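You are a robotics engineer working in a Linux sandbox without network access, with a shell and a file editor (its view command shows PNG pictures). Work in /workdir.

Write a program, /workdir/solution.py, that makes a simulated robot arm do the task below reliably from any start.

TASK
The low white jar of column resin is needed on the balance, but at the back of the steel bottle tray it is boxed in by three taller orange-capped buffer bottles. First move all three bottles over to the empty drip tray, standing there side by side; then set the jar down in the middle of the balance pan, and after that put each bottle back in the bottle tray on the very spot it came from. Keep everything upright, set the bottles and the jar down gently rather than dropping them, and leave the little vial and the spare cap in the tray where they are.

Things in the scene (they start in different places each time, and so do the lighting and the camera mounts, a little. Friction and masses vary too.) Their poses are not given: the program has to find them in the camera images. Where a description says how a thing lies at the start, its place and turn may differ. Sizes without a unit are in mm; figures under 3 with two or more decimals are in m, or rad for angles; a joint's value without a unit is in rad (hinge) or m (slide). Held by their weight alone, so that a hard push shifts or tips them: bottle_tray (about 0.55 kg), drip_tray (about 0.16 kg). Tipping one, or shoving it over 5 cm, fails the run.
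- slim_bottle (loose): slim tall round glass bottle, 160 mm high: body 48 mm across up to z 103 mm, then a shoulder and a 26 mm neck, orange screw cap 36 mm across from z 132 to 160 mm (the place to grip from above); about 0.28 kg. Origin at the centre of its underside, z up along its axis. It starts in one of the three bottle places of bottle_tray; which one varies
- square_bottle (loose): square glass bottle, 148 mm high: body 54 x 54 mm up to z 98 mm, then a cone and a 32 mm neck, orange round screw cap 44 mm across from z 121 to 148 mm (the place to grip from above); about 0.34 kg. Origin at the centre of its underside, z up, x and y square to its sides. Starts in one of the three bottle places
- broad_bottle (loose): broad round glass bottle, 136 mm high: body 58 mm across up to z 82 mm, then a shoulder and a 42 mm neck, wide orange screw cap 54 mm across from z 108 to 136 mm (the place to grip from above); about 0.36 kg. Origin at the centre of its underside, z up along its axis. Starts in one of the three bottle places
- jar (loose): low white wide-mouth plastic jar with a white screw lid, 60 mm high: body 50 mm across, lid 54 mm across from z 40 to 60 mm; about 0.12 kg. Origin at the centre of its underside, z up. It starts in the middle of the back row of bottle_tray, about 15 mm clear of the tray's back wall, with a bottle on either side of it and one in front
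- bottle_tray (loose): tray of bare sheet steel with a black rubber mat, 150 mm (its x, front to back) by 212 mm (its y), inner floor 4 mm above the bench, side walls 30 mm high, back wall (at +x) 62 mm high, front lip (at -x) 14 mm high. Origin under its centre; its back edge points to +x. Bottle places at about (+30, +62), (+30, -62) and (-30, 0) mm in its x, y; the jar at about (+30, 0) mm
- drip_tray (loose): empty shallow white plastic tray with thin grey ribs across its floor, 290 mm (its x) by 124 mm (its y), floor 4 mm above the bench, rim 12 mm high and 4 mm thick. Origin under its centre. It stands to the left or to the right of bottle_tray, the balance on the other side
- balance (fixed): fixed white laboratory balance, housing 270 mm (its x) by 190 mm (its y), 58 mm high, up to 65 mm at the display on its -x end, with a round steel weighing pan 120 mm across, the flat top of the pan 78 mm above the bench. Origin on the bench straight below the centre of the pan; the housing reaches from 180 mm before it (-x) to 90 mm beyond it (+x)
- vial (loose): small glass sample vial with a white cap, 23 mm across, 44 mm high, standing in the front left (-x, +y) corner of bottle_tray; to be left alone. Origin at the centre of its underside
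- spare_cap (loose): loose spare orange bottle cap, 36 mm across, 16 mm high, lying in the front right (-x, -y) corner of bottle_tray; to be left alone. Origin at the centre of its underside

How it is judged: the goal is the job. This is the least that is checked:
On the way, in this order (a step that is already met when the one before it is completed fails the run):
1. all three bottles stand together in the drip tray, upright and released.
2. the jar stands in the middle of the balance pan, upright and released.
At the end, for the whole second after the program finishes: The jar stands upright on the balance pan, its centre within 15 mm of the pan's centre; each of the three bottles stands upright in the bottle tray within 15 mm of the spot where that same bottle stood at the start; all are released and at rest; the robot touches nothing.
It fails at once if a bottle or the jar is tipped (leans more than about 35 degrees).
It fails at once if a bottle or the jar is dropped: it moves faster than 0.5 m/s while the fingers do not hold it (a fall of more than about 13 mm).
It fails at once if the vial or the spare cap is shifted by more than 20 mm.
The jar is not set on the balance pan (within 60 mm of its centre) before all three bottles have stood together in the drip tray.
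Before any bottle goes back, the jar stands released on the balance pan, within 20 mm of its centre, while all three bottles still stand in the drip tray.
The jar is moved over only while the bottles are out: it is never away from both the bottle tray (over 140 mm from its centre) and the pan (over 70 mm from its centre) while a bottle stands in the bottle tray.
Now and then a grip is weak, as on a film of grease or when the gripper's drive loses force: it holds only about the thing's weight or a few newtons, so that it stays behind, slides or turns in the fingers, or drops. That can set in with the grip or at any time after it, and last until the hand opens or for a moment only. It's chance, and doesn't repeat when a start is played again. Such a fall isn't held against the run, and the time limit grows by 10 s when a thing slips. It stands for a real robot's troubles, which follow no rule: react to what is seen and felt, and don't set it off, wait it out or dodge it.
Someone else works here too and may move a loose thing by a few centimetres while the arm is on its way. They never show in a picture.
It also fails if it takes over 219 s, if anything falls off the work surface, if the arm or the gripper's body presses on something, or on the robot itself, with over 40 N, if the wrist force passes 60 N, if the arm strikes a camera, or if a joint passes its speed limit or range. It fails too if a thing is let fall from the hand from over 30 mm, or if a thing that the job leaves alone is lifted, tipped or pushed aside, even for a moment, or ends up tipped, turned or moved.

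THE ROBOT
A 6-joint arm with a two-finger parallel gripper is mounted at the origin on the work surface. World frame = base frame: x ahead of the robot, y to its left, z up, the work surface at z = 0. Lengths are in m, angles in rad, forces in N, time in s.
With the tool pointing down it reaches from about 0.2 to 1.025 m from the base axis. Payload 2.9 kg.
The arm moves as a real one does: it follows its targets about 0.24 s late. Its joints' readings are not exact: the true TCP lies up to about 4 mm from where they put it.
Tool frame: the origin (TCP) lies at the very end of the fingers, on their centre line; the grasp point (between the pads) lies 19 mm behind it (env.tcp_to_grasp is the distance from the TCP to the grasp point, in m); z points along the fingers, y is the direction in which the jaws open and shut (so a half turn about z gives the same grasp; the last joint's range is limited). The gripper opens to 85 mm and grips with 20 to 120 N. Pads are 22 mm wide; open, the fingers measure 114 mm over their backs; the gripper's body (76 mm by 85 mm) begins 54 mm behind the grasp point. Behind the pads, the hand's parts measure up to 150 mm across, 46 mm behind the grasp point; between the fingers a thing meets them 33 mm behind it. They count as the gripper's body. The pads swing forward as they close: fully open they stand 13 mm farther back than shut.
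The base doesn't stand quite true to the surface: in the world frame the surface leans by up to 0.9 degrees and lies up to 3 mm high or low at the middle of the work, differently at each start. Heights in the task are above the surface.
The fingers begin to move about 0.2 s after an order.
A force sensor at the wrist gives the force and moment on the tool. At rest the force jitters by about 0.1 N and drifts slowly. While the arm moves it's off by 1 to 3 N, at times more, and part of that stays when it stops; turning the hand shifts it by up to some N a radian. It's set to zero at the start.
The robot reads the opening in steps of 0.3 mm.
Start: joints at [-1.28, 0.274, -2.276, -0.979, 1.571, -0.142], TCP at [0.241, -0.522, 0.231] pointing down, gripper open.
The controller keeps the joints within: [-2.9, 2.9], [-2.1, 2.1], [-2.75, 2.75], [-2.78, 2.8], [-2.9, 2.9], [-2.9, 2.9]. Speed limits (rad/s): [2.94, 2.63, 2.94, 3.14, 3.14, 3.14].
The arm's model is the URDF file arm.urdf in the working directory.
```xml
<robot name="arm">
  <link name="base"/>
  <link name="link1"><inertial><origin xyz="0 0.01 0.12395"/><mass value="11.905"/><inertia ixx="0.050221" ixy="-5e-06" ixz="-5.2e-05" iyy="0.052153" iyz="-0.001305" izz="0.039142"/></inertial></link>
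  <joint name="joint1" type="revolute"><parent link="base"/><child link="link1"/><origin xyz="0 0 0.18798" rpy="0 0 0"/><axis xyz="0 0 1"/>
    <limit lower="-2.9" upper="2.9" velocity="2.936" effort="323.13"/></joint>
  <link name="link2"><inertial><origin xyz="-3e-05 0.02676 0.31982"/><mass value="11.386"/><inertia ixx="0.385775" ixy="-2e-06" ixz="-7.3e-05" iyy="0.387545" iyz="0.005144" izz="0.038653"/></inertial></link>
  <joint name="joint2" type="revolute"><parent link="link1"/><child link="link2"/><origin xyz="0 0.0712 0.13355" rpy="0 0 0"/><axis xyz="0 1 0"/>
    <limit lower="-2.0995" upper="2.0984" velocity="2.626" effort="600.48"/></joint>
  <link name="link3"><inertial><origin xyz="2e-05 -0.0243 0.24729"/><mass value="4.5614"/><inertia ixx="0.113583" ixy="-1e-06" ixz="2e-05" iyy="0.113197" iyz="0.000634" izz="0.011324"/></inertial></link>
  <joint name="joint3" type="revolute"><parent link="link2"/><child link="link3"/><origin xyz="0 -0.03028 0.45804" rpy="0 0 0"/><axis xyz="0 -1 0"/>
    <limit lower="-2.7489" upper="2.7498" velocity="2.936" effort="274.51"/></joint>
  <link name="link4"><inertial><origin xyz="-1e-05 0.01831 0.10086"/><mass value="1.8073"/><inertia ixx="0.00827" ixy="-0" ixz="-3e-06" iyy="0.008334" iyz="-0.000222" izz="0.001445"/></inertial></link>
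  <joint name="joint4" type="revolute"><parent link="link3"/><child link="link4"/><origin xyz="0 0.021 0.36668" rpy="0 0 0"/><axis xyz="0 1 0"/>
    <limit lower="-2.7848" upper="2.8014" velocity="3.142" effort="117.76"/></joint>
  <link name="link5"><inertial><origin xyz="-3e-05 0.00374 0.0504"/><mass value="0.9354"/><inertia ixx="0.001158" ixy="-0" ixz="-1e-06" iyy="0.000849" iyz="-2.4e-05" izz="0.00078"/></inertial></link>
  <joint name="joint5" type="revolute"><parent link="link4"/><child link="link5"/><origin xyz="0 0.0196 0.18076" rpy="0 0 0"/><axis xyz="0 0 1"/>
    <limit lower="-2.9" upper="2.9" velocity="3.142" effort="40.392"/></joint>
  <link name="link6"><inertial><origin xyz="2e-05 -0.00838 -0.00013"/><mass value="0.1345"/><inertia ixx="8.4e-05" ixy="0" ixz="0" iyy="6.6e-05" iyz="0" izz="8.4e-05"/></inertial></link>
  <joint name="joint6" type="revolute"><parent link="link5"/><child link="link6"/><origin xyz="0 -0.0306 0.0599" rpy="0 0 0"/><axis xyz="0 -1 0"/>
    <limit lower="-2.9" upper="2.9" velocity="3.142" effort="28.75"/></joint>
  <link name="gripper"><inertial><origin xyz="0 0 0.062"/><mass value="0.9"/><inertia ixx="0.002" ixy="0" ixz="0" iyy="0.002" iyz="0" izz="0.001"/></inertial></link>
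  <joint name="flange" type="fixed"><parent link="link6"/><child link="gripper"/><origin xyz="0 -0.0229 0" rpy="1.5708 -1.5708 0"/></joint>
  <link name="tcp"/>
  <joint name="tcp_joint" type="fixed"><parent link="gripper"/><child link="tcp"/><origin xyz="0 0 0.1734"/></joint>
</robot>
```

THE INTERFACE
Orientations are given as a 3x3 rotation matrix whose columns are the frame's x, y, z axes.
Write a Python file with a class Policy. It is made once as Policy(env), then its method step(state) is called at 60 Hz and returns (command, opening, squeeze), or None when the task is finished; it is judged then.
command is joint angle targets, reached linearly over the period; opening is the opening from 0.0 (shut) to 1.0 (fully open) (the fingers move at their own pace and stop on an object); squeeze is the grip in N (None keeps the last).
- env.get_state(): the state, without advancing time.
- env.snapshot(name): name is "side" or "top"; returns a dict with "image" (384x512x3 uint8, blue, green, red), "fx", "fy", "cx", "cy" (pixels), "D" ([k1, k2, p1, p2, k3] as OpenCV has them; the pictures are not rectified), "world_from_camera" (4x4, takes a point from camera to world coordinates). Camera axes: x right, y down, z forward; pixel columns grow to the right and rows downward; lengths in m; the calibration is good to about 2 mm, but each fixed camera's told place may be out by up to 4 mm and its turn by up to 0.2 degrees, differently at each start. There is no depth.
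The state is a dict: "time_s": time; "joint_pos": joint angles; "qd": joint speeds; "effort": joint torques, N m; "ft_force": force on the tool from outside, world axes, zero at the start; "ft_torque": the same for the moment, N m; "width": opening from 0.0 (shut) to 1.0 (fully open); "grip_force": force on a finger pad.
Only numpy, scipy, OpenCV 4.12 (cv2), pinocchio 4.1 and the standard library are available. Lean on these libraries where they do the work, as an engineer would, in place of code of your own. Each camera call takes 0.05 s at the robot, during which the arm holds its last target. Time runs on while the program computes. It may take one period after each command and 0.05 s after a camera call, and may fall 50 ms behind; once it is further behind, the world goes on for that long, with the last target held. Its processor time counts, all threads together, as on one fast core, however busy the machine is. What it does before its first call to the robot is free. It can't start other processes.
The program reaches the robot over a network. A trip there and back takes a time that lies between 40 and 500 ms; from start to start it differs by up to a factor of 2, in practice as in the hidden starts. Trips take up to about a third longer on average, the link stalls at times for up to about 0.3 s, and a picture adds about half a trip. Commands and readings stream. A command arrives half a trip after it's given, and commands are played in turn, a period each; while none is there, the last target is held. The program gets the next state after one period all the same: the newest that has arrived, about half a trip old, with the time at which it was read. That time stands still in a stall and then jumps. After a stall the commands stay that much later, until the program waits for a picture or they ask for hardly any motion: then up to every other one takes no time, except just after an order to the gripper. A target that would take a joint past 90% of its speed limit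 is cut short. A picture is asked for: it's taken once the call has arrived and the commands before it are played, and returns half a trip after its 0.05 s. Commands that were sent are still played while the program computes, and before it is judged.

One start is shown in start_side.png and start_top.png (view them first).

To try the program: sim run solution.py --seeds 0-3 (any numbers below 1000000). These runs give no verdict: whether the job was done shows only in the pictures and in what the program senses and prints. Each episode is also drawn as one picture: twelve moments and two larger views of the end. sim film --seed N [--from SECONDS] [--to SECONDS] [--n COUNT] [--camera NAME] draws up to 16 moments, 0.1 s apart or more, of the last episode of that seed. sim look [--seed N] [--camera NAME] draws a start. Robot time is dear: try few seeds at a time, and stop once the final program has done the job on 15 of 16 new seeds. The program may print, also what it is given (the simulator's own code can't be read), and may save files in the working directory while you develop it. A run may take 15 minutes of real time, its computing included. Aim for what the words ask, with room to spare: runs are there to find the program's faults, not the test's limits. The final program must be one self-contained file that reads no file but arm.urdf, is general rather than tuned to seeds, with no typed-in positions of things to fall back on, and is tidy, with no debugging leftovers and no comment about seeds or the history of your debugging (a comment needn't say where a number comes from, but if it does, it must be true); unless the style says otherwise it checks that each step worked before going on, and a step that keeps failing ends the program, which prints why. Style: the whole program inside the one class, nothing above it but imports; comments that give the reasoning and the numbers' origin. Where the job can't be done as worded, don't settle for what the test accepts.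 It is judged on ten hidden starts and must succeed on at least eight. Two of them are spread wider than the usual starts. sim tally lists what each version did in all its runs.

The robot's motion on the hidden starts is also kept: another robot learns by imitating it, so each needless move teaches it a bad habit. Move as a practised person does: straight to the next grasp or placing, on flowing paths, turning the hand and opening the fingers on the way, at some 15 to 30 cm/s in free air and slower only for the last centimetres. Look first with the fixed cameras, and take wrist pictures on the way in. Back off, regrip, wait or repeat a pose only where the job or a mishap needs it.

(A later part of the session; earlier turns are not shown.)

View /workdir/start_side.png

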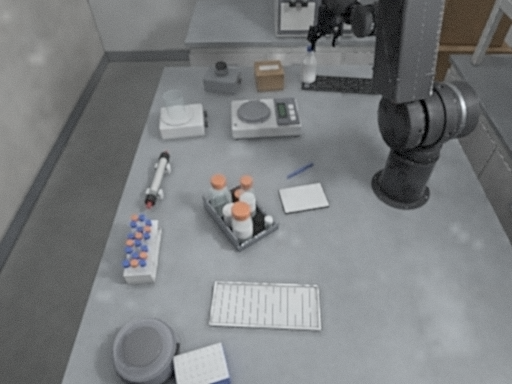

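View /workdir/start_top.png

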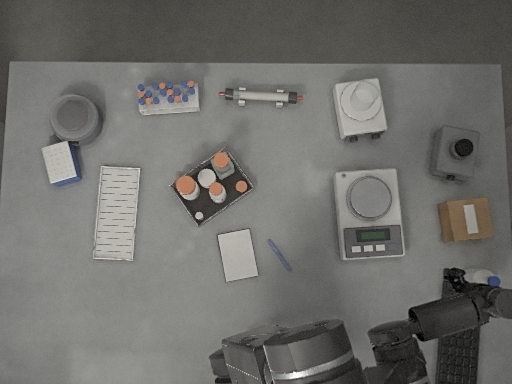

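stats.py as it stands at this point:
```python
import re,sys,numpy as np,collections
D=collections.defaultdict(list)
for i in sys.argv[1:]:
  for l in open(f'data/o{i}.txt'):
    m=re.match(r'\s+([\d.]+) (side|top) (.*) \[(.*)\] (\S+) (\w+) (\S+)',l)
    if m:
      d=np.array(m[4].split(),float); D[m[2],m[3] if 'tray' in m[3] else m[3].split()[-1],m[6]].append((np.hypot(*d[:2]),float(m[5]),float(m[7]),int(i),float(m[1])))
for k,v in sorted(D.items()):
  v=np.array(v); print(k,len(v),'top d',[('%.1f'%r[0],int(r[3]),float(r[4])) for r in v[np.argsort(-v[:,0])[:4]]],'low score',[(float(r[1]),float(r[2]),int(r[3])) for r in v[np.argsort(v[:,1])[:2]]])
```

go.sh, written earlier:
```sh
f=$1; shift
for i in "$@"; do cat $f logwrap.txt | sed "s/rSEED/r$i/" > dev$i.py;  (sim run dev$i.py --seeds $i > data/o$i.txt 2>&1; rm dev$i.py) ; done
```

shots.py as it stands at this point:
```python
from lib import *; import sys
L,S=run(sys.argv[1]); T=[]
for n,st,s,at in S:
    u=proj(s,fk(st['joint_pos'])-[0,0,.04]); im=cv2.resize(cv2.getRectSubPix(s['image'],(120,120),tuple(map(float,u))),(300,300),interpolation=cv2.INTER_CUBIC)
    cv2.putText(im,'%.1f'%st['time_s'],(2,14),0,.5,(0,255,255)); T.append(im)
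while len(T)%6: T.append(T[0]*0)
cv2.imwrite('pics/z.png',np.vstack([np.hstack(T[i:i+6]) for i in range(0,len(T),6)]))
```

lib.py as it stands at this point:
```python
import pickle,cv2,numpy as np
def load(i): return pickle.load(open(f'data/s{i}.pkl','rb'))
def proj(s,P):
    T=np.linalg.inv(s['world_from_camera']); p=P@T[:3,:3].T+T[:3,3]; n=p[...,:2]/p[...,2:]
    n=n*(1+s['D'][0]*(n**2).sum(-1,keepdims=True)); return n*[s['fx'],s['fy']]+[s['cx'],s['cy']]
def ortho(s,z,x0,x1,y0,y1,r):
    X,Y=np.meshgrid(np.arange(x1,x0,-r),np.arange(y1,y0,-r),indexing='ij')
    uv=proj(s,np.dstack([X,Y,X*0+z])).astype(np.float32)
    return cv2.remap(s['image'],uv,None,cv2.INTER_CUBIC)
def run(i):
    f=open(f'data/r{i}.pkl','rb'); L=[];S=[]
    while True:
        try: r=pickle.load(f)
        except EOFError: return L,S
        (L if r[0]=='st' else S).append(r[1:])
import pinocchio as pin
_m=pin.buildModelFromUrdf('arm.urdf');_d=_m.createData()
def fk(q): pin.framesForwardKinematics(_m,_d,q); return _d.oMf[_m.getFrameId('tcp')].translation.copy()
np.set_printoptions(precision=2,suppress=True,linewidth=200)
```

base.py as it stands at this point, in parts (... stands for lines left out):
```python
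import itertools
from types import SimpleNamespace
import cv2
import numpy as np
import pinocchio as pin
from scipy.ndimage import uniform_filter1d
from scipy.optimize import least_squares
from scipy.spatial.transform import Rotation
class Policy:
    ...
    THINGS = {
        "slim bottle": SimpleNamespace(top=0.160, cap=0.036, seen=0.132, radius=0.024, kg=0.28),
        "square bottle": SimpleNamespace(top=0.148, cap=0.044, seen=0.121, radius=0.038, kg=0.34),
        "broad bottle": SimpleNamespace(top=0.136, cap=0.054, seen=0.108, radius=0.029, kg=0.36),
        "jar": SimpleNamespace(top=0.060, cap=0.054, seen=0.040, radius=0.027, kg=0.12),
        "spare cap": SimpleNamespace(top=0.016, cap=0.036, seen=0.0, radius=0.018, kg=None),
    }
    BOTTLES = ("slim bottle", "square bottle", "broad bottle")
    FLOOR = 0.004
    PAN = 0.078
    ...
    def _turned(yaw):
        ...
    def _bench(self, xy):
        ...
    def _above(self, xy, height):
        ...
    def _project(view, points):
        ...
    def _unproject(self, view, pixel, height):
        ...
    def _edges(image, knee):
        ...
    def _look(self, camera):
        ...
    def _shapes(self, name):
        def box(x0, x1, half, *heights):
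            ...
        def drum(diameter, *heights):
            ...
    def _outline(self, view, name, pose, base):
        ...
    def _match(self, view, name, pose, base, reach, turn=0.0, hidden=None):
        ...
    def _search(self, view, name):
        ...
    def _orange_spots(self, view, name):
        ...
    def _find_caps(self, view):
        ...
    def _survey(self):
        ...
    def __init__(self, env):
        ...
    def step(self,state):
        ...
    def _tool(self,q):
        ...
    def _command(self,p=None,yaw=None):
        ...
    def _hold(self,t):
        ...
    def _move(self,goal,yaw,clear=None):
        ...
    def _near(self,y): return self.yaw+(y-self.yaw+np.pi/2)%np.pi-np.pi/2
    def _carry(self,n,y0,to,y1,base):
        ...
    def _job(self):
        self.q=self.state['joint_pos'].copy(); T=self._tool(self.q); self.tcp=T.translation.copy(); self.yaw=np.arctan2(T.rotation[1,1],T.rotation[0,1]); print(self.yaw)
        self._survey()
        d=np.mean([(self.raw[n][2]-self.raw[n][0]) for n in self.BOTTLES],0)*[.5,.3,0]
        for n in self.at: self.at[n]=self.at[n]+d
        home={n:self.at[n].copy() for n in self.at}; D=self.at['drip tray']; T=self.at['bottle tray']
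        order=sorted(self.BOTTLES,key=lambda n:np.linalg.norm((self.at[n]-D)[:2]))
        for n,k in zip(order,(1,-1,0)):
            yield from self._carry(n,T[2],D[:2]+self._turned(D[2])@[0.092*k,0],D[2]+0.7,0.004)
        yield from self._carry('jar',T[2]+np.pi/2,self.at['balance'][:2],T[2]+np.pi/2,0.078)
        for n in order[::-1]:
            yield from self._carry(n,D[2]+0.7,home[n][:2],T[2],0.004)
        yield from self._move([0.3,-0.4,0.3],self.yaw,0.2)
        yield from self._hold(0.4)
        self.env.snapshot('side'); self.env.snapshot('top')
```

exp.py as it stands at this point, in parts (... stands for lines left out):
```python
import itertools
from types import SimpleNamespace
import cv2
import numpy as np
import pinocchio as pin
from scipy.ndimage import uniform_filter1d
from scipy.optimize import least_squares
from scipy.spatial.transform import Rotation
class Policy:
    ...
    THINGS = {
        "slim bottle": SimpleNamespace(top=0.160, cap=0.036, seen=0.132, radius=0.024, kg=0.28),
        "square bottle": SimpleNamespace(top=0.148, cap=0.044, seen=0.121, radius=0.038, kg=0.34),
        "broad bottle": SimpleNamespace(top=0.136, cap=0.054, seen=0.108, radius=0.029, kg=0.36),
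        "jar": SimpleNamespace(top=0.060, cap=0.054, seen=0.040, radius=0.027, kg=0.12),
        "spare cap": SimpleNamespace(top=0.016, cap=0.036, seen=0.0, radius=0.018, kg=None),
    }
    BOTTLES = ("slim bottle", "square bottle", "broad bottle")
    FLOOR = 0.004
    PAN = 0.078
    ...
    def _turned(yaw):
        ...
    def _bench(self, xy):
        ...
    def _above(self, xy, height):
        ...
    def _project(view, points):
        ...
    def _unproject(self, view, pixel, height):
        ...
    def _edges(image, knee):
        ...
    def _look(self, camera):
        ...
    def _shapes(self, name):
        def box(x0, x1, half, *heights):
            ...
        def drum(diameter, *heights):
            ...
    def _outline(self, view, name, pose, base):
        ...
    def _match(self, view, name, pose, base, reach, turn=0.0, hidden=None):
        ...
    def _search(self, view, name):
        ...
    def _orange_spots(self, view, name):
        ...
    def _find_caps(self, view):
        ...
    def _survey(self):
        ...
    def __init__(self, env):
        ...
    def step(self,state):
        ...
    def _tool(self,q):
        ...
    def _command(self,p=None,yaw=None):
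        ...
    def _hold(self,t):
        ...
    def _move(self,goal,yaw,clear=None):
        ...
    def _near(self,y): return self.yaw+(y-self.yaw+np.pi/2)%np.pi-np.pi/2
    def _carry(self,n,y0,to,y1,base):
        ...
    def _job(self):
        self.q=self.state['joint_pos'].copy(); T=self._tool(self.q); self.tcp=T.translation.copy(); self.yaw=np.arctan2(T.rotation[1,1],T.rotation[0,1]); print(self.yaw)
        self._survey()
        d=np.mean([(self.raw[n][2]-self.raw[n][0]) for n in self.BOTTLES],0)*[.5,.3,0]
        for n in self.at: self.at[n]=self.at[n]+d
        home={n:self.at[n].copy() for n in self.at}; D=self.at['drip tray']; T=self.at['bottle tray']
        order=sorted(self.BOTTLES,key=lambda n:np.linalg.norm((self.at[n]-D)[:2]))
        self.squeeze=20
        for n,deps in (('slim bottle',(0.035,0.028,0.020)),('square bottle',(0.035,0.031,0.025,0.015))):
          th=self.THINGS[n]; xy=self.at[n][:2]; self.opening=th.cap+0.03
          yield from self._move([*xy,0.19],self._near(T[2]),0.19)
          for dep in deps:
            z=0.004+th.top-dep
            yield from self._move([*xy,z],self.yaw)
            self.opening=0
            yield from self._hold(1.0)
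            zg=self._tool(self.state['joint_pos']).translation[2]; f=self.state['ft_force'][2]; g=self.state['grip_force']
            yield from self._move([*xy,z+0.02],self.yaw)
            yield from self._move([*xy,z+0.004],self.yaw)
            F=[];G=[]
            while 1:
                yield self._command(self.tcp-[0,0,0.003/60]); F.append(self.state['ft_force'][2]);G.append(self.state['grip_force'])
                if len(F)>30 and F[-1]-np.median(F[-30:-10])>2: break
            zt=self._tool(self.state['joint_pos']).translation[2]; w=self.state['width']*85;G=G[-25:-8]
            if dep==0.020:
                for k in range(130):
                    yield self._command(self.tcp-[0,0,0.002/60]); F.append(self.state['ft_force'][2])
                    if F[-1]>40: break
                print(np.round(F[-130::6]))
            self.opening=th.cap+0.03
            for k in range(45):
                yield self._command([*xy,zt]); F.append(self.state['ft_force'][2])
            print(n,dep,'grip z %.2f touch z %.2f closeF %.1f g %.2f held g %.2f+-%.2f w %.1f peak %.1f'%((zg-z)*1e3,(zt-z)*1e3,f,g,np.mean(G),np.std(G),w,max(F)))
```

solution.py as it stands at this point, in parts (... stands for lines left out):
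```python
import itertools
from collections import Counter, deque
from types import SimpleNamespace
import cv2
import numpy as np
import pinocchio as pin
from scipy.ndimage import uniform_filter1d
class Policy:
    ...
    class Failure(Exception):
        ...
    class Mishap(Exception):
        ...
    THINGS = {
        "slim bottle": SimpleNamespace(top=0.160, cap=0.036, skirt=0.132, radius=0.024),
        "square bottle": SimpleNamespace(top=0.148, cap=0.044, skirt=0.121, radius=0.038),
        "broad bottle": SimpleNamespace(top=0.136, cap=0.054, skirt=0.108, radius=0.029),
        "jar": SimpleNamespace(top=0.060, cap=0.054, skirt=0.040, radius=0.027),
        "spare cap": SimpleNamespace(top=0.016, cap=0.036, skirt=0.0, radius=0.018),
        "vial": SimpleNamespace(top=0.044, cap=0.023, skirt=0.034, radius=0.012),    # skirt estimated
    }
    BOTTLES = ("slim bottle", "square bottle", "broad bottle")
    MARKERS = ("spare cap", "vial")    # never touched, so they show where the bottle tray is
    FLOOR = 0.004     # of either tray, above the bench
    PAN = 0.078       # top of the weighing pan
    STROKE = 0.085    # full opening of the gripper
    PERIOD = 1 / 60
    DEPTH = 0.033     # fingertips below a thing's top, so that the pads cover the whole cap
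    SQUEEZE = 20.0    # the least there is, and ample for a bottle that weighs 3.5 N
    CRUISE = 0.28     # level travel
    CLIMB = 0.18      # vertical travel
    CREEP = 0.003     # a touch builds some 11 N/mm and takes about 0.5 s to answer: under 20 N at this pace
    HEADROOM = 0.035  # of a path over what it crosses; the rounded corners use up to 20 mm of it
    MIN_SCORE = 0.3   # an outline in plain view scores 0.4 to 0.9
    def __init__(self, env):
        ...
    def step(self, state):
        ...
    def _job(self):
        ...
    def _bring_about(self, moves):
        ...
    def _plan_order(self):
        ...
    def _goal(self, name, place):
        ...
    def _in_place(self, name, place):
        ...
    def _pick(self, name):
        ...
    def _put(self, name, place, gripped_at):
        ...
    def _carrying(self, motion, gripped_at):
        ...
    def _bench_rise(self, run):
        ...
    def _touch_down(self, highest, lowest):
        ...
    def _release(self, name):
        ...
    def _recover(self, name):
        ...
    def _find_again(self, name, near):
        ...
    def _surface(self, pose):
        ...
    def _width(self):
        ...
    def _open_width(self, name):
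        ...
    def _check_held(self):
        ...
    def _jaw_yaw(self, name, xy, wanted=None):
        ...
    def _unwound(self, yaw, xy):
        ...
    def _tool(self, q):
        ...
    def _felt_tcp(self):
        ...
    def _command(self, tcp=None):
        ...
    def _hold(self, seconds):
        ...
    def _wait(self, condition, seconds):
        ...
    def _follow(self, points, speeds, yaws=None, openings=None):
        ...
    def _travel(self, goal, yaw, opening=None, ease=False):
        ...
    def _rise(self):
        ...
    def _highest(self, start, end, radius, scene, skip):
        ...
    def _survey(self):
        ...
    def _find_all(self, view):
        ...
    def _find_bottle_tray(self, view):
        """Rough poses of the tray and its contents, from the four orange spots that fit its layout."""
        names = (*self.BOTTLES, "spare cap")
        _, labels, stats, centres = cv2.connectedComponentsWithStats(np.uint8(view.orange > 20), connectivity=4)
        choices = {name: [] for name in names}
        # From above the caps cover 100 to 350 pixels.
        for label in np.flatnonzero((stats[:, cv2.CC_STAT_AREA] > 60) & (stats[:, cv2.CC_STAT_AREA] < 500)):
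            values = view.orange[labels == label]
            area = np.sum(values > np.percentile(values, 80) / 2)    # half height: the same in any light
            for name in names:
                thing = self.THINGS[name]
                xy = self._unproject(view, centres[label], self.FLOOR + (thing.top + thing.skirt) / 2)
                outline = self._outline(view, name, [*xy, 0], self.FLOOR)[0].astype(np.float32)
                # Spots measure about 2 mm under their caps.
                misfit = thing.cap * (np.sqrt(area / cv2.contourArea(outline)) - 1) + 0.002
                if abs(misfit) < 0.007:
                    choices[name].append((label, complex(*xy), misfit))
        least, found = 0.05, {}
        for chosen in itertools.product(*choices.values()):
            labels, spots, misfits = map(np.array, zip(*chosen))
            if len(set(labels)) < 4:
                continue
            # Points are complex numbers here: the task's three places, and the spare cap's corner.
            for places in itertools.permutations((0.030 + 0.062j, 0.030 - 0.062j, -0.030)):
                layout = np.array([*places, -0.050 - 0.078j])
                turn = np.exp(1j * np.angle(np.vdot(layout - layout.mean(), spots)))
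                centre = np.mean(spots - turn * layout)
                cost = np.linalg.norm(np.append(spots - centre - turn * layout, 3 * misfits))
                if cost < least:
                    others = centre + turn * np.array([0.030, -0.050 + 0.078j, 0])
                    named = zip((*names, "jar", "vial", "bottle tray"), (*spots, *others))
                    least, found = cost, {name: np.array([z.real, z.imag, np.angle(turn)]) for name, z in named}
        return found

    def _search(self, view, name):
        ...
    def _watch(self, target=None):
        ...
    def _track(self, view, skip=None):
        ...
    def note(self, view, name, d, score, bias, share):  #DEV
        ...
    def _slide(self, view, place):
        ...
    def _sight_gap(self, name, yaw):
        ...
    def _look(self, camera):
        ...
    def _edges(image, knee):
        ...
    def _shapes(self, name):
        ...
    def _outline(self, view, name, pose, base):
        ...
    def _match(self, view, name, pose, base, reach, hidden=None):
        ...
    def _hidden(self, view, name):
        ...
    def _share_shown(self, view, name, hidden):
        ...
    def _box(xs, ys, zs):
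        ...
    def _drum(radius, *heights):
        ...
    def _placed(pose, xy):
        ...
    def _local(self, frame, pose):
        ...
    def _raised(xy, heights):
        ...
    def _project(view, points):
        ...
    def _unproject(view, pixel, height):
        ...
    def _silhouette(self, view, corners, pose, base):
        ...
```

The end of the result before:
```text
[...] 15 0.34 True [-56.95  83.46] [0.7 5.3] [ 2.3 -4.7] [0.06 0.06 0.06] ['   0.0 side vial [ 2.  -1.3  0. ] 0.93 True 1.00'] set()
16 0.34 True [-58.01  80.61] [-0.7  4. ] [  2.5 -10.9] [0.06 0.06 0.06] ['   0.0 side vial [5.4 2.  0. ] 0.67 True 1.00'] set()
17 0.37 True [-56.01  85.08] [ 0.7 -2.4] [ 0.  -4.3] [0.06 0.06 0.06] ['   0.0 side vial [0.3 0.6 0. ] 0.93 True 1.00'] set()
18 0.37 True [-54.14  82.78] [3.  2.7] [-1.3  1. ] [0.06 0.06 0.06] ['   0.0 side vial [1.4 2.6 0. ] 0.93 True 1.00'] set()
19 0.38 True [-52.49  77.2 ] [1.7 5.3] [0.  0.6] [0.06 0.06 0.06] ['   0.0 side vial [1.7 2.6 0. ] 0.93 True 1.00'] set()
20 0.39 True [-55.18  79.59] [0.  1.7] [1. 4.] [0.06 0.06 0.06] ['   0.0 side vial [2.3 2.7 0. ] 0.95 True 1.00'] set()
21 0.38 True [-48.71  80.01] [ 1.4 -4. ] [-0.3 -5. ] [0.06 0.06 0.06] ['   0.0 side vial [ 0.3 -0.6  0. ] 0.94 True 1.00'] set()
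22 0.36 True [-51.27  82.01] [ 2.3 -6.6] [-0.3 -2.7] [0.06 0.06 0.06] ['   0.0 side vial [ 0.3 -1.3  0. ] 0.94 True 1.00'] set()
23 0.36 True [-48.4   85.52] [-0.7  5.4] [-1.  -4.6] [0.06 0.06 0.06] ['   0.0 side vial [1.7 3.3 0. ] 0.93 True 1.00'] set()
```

```bash
cd /workdir; sed -i 's/-0.050 + 0.078j, 0\]/-0.053 + 0.081j, 0]/' solution.py; cat > show.sh <<'E'
for i in "$@"; do grep -v '^       [0-9]' data/o$i.txt | grep -v '^1 run\|printed:' | sed -z 's/\n *slidescore/ sc/g; s/\n *touch/ touch/g'; done
E
time bash go.sh solution.py 2 11 12 16; bash show.sh 2 11 12 16; python3 stats.py 2 11 12 16
```

```text
seed 2: ran (80.93 s, 1.06 s of it while the program computed)
  peaks (forces smoothed over 0.04 s; joint_speed as a share of its limit): {'wrist_N': 18.21, 'joint_speed': 0.42}; upsets: ['drip_tray was moved 19 mm at 7.8 s']
       ptp 0.05
    7.7 s: the drip tray has moved by 14 mm.
    7.7 s: the drip tray has moved by 4 mm. sc 0.60 touch broad bottle slide 2.0 False err -1.6 doubt 3.1
       ptp 0.10 sc 0.56 touch slim bottle slide -6.0 False err -1.0 doubt 3.3
       ptp 0.04 sc 0.53 touch square bottle slide -6.0 False err 0.2 doubt 2.0
       ptp 12.79 sc 0.57
    41.2 s: the jar may hang low in the fingers. touch jar slide 6.0 True err -1.1 doubt 12.4
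    52.9 s: the jar has moved by 13 mm.
       ptp 0.03
    55.9 s: the jar has moved by 12 mm. sc 0.58 touch square bottle slide -6.0 False err 0.4 doubt 1.7
       ptp 0.03 sc 0.57 touch slim bottle slide -6.0 False err -0.2 doubt 1.6
       ptp 0.01 sc 0.61 touch broad bottle slide -6.0 False err 0.2 doubt 1.7
    Done: the jar is on the balance and the bottles are back.
seed 2 drawn, picture: /workdir/pics/film_34_2.png
seed 11: ran (97.75 s, 1.23 s of it while the program computed)
  peaks (forces smoothed over 0.04 s; joint_speed as a share of its limit): {'wrist_N': 22.53, 'joint_speed': 0.39}
       ptp 0.02 sc 0.27 touch broad bottle slide -6.0 False err -3.3 doubt 7.9
       ptp 0.03 sc 0.22 touch slim bottle slide -6.0 False err -0.3 doubt 2.4
       ptp 0.02 sc 0.34 touch square bottle slide -2.0 False err 0.2 doubt 1.7
       ptp 0.04 sc 0.38 touch jar slide 6.0 False err 0.1 doubt 5.0
    60.0 s: the spare cap has moved by 10 mm.
    60.0 s: the spare cap has moved by 10 mm.
       ptp 0.02 sc 0.39 touch square bottle slide 2.0 False err 0.5 doubt 1.5
       ptp 0.05 sc 0.41 touch slim bottle slide 2.0 False err 0.5 doubt 1.6
       ptp 0.03 sc 0.35 touch broad bottle slide 6.0 False err 0.3 doubt 1.4
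    Done: the jar is on the balance and the bottles are back.
seed 11 drawn, picture: /workdir/pics/film_35_11.png
seed 12: ran (71.28 s, 0.91 s of it while the program computed)
  peaks (forces smoothed over 0.04 s; joint_speed as a share of its limit): {'wrist_N': 21.03, 'joint_speed': 0.32}
       ptp 0.03 sc 0.43 touch broad bottle slide 2.0 False err 1.2 doubt 6.2
       ptp 0.03 sc 0.43 touch square bottle slide -6.0 False err 1.3 doubt 2.5
       ptp 0.03 sc 0.35 touch slim bottle slide -6.0 False err -0.1 doubt 1.9
       ptp 0.01 sc 0.19
    42.5 s: the jar may hang low in the fingers. touch jar slide 16.0 False err -17.0 doubt 11.8
    58.1 s: the jar has moved by 19 mm.
    60.2 s: the jar has moved by 21 mm.
       ptp 0.03 sc 0.45 touch slim bottle slide -6.0 False err 0.4 doubt 1.7
       refound 0.05400575601657365 0.078 [np.float64(0.43410830816271706), np.float64(0.4420843384553844), np.float64(-0.7465588442959241)]
    Stopped: the jar is nowhere to be seen standing upright.
seed 12 drawn, picture: /workdir/pics/film_36_12.png
seed 16: ran (69.68 s, 1.01 s of it while the program computed)
  peaks (forces smoothed over 0.04 s; joint_speed as a share of its limit): {'wrist_N': 23.46, 'joint_speed': 0.24}; upsets: ['drip_tray was moved 20 mm at 2.7 s']
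    5.8 s: the drip tray has moved by 20 mm.
       ptp 0.01
    9.3 s: the drip tray has moved by 3 mm.
    9.3 s: the vial has moved by 10 mm. sc 0.42 touch broad bottle slide 4.0 False err 2.5 doubt 6.0
       ptp 0.03 sc 0.26 touch slim bottle slide 2.0 False err 0.2 doubt 2.9
       ptp 0.02 sc 0.29 touch square bottle slide 6.0 False err 0.2 doubt 1.9
    42.0 s: the vial has moved by 10 mm.
       ptp 0.00 sc -0.00 touch jar slide 0.0 False err 0.6 doubt 3.4
    54.8 s: the jar has moved by 50 mm.
    54.8 s: the vial has moved by 9 mm.
    57.5 s: the jar has moved by 53 mm.
    57.5 s: the vial has moved by 9 mm.
       ptp 0.04 sc 0.44 touch square bottle slide -6.0 False err 0.1 doubt 1.7
       refound 0.12253138105152178 0.078 [np.float64(0.44242329968786587), np.float64(0.3038252910967681), np.float64(0.7673615920579051)]
    Stopped: the jar is nowhere to be seen standing upright.
seed 16 drawn, picture: /workdir/pics/film_37_16.png
('side', 'bottle', 'False') 113 top d [('4.1', 16, 61.5), ('3.6', 2, 79.0), ('3.4', 2, 7.7), ('3.3', 2, 15.0)] low score [(0.39, 1.0, 16), (0.39, 1.0, 16)]
('side', 'bottle', 'True') 30 top d [('11.5', 16, 22.4), ('11.3', 16, 35.0), ('9.8', 16, 42.0), ('8.2', 2, 41.2)] low score [(0.39, 1.0, 16), (0.42, 1.0, 12)]
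('side', 'cap', 'False') 47 top d [('10.0', 11, 60.0), ('9.9', 11, 60.0), ('1.7', 16, 35.0), ('1.7', 16, 35.0)] low score [(0.35, 1.0, 11), (0.44, 1.0, 16)]
('side', 'cap', 'True') 13 top d [('4.1', 16, 22.4), ('2.4', 12, 42.5), ('2.2', 11, 0.0), ('1.5', 2, 0.0)] low score [(0.28, 1.0, 12), (0.28, 1.0, 12)]
('side', 'drip tray', 'False') 50 top d [('14.0', 2, 7.7), ('4.5', 16, 47.4), ('4.5', 16, 35.0), ('4.5', 16, 54.8)] low score [(0.46, 0.92, 16), (0.46, 0.91, 16)]
('side', 'drip tray', 'True') 4 top d [('11.2', 16, 0.0), ('10.6', 12, 0.0), ('3.3', 2, 0.0), ('2.6', 11, 0.0)] low score [(0.45, 1.0, 12), (0.48, 1.0, 16)]
('side', 'jar', 'False') 24 top d [('13.5', 16, 61.5), ('12.1', 2, 55.9), ('12.0', 12, 63.9), ('1.7', 11, 38.4)] low score [(0.02, 1.0, 12), (0.03, 1.0, 16)]
('side', 'jar', 'True') 10 top d [('50.2', 16, 54.8), ('19.0', 12, 58.1), ('8.6', 11, 60.0), ('4.0', 2, 51.3)] low score [(0.39, 1.0, 16), (0.4, 1.0, 12)]
('side', 'vial', 'False') 63 top d [('9.8', 16, 9.3), ('9.6', 16, 42.0), ('9.2', 16, 54.8), ('8.8', 16, 54.8)] low score [(0.64, 1.0, 16), (0.65, 1.0, 16)]
('side', 'vial', 'True') 4 top d [('5.9', 16, 0.0), ('5.2', 11, 0.0), ('4.3', 12, 0.0), ('2.0', 2, 0.0)] low score [(0.67, 1.0, 16), (0.9, 1.0, 11)]
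('top', 'bottle', 'False') 29 top d [('2.0', 16, 57.5), ('1.4', 16, 18.7), ('1.3', 11, 5.8), ('0.7', 2, 5.1)] low score [(0.5, 1.0, 12), (0.52, 1.0, 2)]
('top', 'bottle', 'True') 18 top d [('7.1', 16, 44.4), ('6.6', 2, 63.1), ('6.1', 11, 87.6), ('5.3', 2, 38.0)] low score [(0.53, 1.0, 2), (0.58, 1.0, 2)]
('top', 'cap', 'False') 13 top d [('1.0', 11, 87.6), ('1.0', 11, 63.0), ('0.8', 2, 52.9), ('0.8', 11, 75.0)] low score [(0.6, 1.0, 2), (0.61, 1.0, 2)]
('top', 'drip tray', 'False') 20 top d [('20.1', 16, 5.8), ('2.7', 16, 18.7), ('2.4', 16, 67.1), ('2.3', 16, 31.1)] low score [(0.72, 0.85, 11), (0.73, 0.91, 11)]
('top', 'jar', 'False') 6 top d [('1.7', 16, 31.1), ('1.0', 12, 27.6), ('0.7', 2, 72.3), ('0.3', 2, 27.7)] low score [(0.43, 1.0, 2), (0.69, 1.0, 11)]
('top', 'jar', 'True') 5 top d [('52.8', 16, 57.5), ('20.6', 12, 60.2), ('13.1', 2, 52.9), ('12.0', 2, 63.1)] low score [(0.42, 1.0, 2), (0.42, 1.0, 2)]
('top', 'vial', 'False') 16 top d [('9.1', 16, 57.5), ('0.8', 11, 46.8), ('0.7', 16, 67.1), ('0.6', 11, 87.6)] low score [(0.93, 1.0, 11), (0.93, 1.0, 11)]

real	5m49.503s
user	0m0.142s
sys	0m0.062s
```

```bash
cd /workdir; cat > jars.py <<'E'
from lib import *; import sys
rows=[]
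for i in sys.argv[1:]:
    L,S=run(i); P=np.r_[S[1][3]['balance'][:2],.12]
    k=min(range(len(S)),key=lambda k:np.linalg.norm(fk(S[k][1]['joint_pos'])[:2]-P[:2])); T=[]
    for n,st,s,at in (S[k:]+S[-1:]*6)[:6]:
        im=cv2.resize(cv2.getRectSubPix(s['image'],(70,70),tuple(map(float,proj(s,P)))),(270,270),interpolation=cv2.INTER_CUBIC); cv2.putText(im,'%s %.1f'%(i,st['time_s']),(2,14),0,.5,(0,255,255)); T.append(im)
    rows.append(np.hstack(T))
cv2.imwrite('pics/z.png',np.vstack(rows))
E
python3 jars.py 2 12 16 11 14 6; python3 -c "
from lib import *
L,S=run(2)
for l in L:
    if 38.6<l[0]['time_s']<42 and abs(l[0]['grip_force']-21.3)>.15: print('%.2f'%l[0]['time_s'],l[3][18:],l[0]['ft_force'],'%.1f %.2f'%(l[0]['width']*85,l[0]['grip_force']),fk(l[0]['joint_pos'])*1e3)
" | awk 'NR%2==0' | tail -50
```

View /workdir/pics/z.png

```text
38.63 _pick/_wait [0.13 0.34 0.06] 57.5 0.00 [662.44 -65.98  31.4 ]
38.66 _pick/_wait [0.12 0.07 0.3 ] 53.9 0.00 [662.57 -66.04  31.5 ]
38.69 _pick/_hold [-1.39  1.31  4.99] 53.0 19.96 [662.73 -66.04  31.62]
38.73 _pick/_hold [-0.93  0.01  2.1 ] 53.0 20.73 [662.78 -66.07  31.66]
38.76 _pick/_hold [-0.82  0.18  1.67] 53.0 20.73 [662.81 -66.08  31.69]
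38.79 _put/_carrying [-0.76  0.23  1.83] 53.0 20.73 [662.77 -66.06  31.66]
38.83 _put/_carrying [-0.6   0.2   1.71] 53.0 20.73 [662.78 -66.05  31.67]
38.87 _put/_carrying [-0.76  0.22  1.8 ] 53.0 20.73 [662.84 -66.08  31.73]
38.89 _put/_carrying [-0.68  0.26  1.73] 53.0 20.73 [662.8  -66.07  31.69]
38.89 _put/_carrying [-0.68  0.26  1.73] 53.0 20.73 [662.8  -66.07  31.69]
38.92 _put/_carrying [-0.71  0.26  1.79] 53.0 20.73 [662.79 -66.05  31.66]
38.96 _put/_carrying [-0.68  0.25  1.81] 53.0 20.73 [662.77 -66.05  31.65]
39.03 _put/_carrying [-0.66  0.25  1.72] 53.0 20.73 [662.77 -66.06  31.66]
39.07 _put/_carrying [-0.66  0.33  1.78] 53.0 20.73 [662.8  -66.09  31.68]
39.10 _put/_carrying [-0.68  0.25  1.78] 53.0 20.73 [662.81 -66.05  31.7 ]
39.13 _put/_carrying [-0.66  0.26  1.8 ] 53.0 20.73 [662.8  -66.06  31.69]
39.16 _put/_carrying [-0.72  0.24  1.8 ] 53.0 20.73 [662.79 -66.06  31.69]
39.19 _put/_carrying [-0.67  0.31  1.81] 53.0 20.73 [662.8  -66.09  31.71]
39.23 _put/_carrying [-0.65  0.27  1.88] 53.0 20.73 [662.8  -66.09  31.68]
39.27 _put/_carrying [-0.74  0.22  1.74] 53.0 20.73 [662.82 -66.07  31.72]
39.35 _put/_carrying [ 2.6  -0.62  7.48] 53.0 21.08 [662.48 -65.97  31.62]
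39.67 _put/_carrying [ 0.83 -1.02 -1.93] 53.0 14.40 [664.63 -66.52  67.56]
39.70 _put/_carrying [ 0.03  0.44 -1.4 ] 53.3 12.25 [664.83 -66.54  73.58]
39.73 _put/_carrying [ 0.64  0.45 -2.75] 52.8 24.71 [664.94 -66.55  78.08]
```

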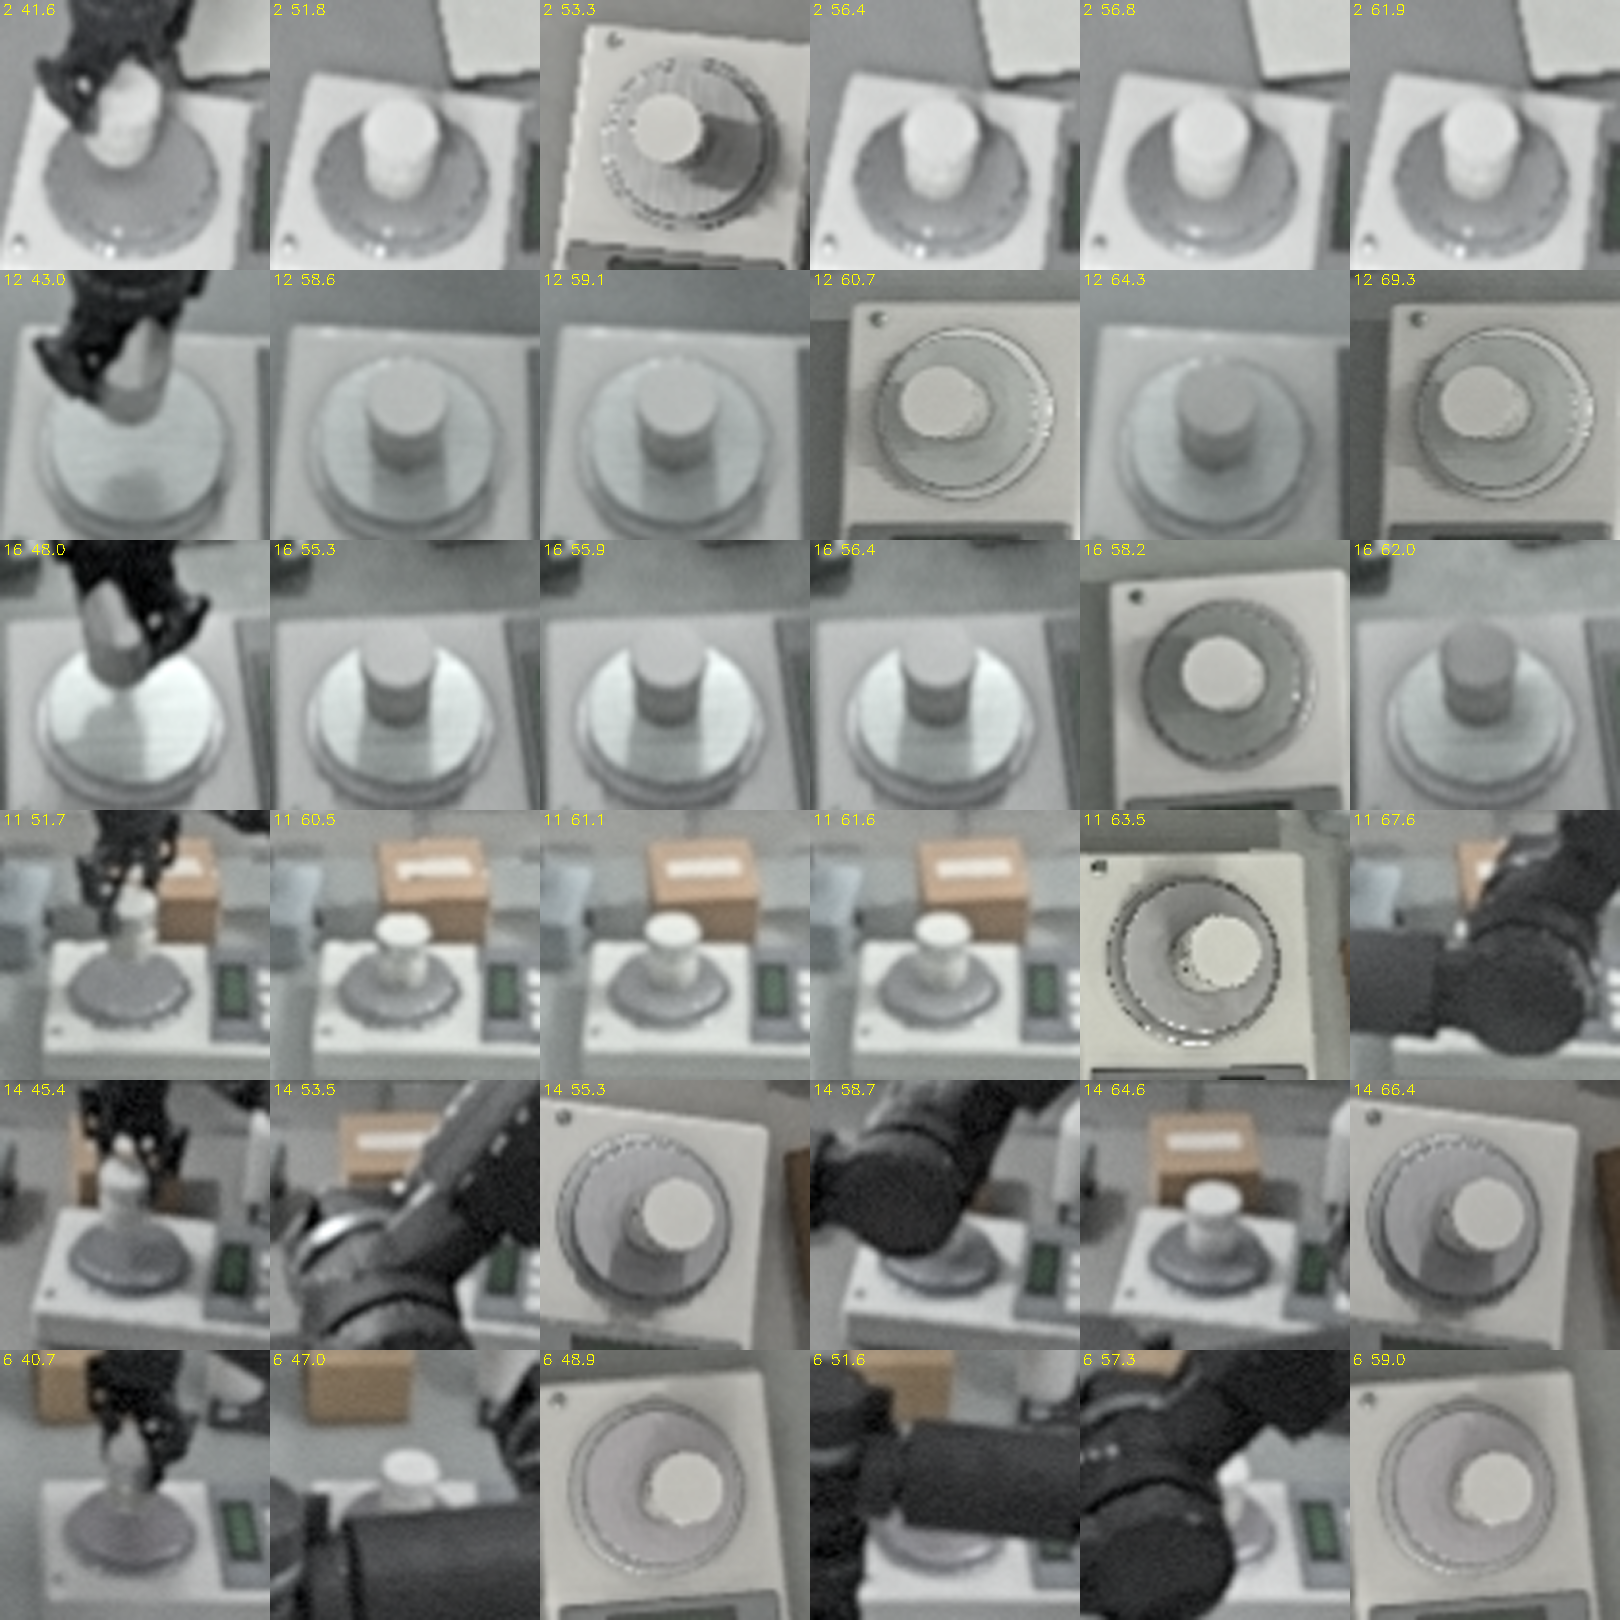

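```bash
cd /workdir; cat > ts.py <<'E'
from lib import *; import solution,sys
class E:
  def snapshot(s,n): return s.s
R=[]
for i in sys.argv[1:]:
  f=open(f'data/r{i}.pkl','rb'); e=E(); p=solution.Policy(e); p.note=lambda *a:0; L,S=run(i)
  class E0:
    def snapshot(s,n): return S[n=='side'][2]
  p.env=E0(); p.step(L[0][0]); p.env=e; H=[];row=[]
  while 1:
    try: r=pickle.load(f)
    except EOFError: break
    if r[0]=='st': H.append(r); first=True
    elif len(H)>5 and first and H[-2][4].endswith('_put/_hold'):
      first=False; e.s=r[3]; p.sent.extend([h[2][0] for h in H[-13:-1]]); v=p._look('side'); tcp=fk(v.joints); w=H[-1][1]['width']*.085
      n=min(p.BOTTLES,key=lambda n:abs(p.THINGS[n].cap-w)); pl=min(('balance','drip tray','bottle tray'),key=lambda k:np.linalg.norm(r[4][k][:2]-tcp[:2]))
      if pl=='balance': continue
      th=p.THINGS[n]; out=[]
      for k in (0,.5,1):
        xy=tcp[:2]+k*(p.bias.get(pl,{}).get('side',np.zeros(3)))[:2]
        sl=np.arange(-.02,.034,.001); zc=tcp[2]+p.DEPTH-(th.top-th.skirt)/2
        px=p._project(v,p._raised(np.tile(xy,(len(sl),1)),zc-sl))
        for sg in (2,4):
          out.append(sl[cv2.remap(cv2.GaussianBlur(v.orange,(0,0),sg),px[None],None,cv2.INTER_CUBIC).argmax()]*1e3)
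      R.append(out); print(i,n,pl,np.array(out))
print(np.mean(R,0),np.std(R,0),np.max(R,0))
E
python3 ts.py 2 11 12 16
python3 - <<'E'
s=open('base.py').read()
s=s[:s.index("        for n,k in zip(order")]
s+='''        self.squeeze=20
        for n in ('slim bottle','broad bottle'):
            th=self.THINGS[n]; xy=self.at[n][:2]; self.opening=th.cap+0.03
            yield from self._move([*xy,0.19],self._near(T[2]),0.19)
            z=0.004+th.top-0.02
            yield from self._move([*xy,z],self.yaw)
            self.opening=0
            yield from self._hold(1.0); F=[]
            for k in range(330):
                yield self._command(self.tcp-[0,0,0.0015/60]); F.append(np.linalg.norm(self.state['ft_force']))
                if F[-1]>48: break
            self.opening=th.cap+0.03
            for k in range(45):
                yield self._command([*xy,z]); F.append(np.linalg.norm(self.state['ft_force']))
            print(n,np.round(F[::12]))
'''
open('exp.py','w').write(s)
E
bash go.sh exp.py 3; cat data/o3.txt
```

```text
2 broad bottle drip tray [-4. -3. -4. -4. -5. -5.]
2 slim bottle drip tray [ -9. -11. -11. -11. -11. -11.]
2 square bottle drip tray [-4. -5. -5. -6. -5. -6.]
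2 square bottle bottle tray [-4. -4. -4. -4. -4. -4.]
2 slim bottle bottle tray [-12. -12. -12. -12. -12. -12.]
2 broad bottle bottle tray [-5. -7. -5. -7. -5. -7.]
11 broad bottle drip tray [ 3. -1.  1. -3. -1. -4.]
11 slim bottle drip tray [ -5.  -6.  -7. -10. -10. -14.]
11 square bottle drip tray [ 2. -2.  0. -2. -2. -5.]
11 square bottle bottle tray [-4. -2. -4. -2. -4. -2.]
11 slim bottle bottle tray [-1. -1. -1. -1. -1. -1.]
11 broad bottle bottle tray [-1. -1. -1. -1. -1. -1.]
12 broad bottle drip tray [-12.  -9.  -9.  -5.  -5.  -1.]
12 square bottle drip tray [-15. -14. -12. -12.  -8.  -8.]
12 slim bottle drip tray [-10. -13.  -6.  -9.  -3.  -5.]
12 slim bottle bottle tray [-14. -14. -14. -14. -14. -14.]
16 broad bottle drip tray [-15. -10. -12.  -6.  -8.  -3.]
16 slim bottle drip tray [-14. -13. -11. -10.  -8.  -7.]
16 square bottle drip tray [-5. -8. -3. -5.  2. -2.]
16 square bottle bottle tray [-20. -19. -20. -19. -20. -19.]
[-7.45 -7.75 -7.   -7.15 -6.25 -6.55] [6.14 5.22 5.32 4.73 5.12 4.92] [ 3. -1.  1. -1.  2. -1.]
seed 3: ran (17.1 s, 0.28 s of it while the program computed)
  peaks (forces smoothed over 0.04 s; joint_speed as a share of its limit): {'wrist_N': 52.52, 'joint_speed': 0.22}
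  printed:
    -2.7087688374471606
    slim bottle [10. 10.  9. 10. 19. 22. 27. 22. 26. 30. 34. 39. 43. 30. 42. 47. 51. 18.
      1.  0.]
    broad bottle [10. 11. 11. 14. 18. 22. 26. 30. 25. 29. 35. 40. 44. 48. 51. 30.  1.]
seed 3 drawn, picture: /workdir/pics/film_38_3.png
1 run
```

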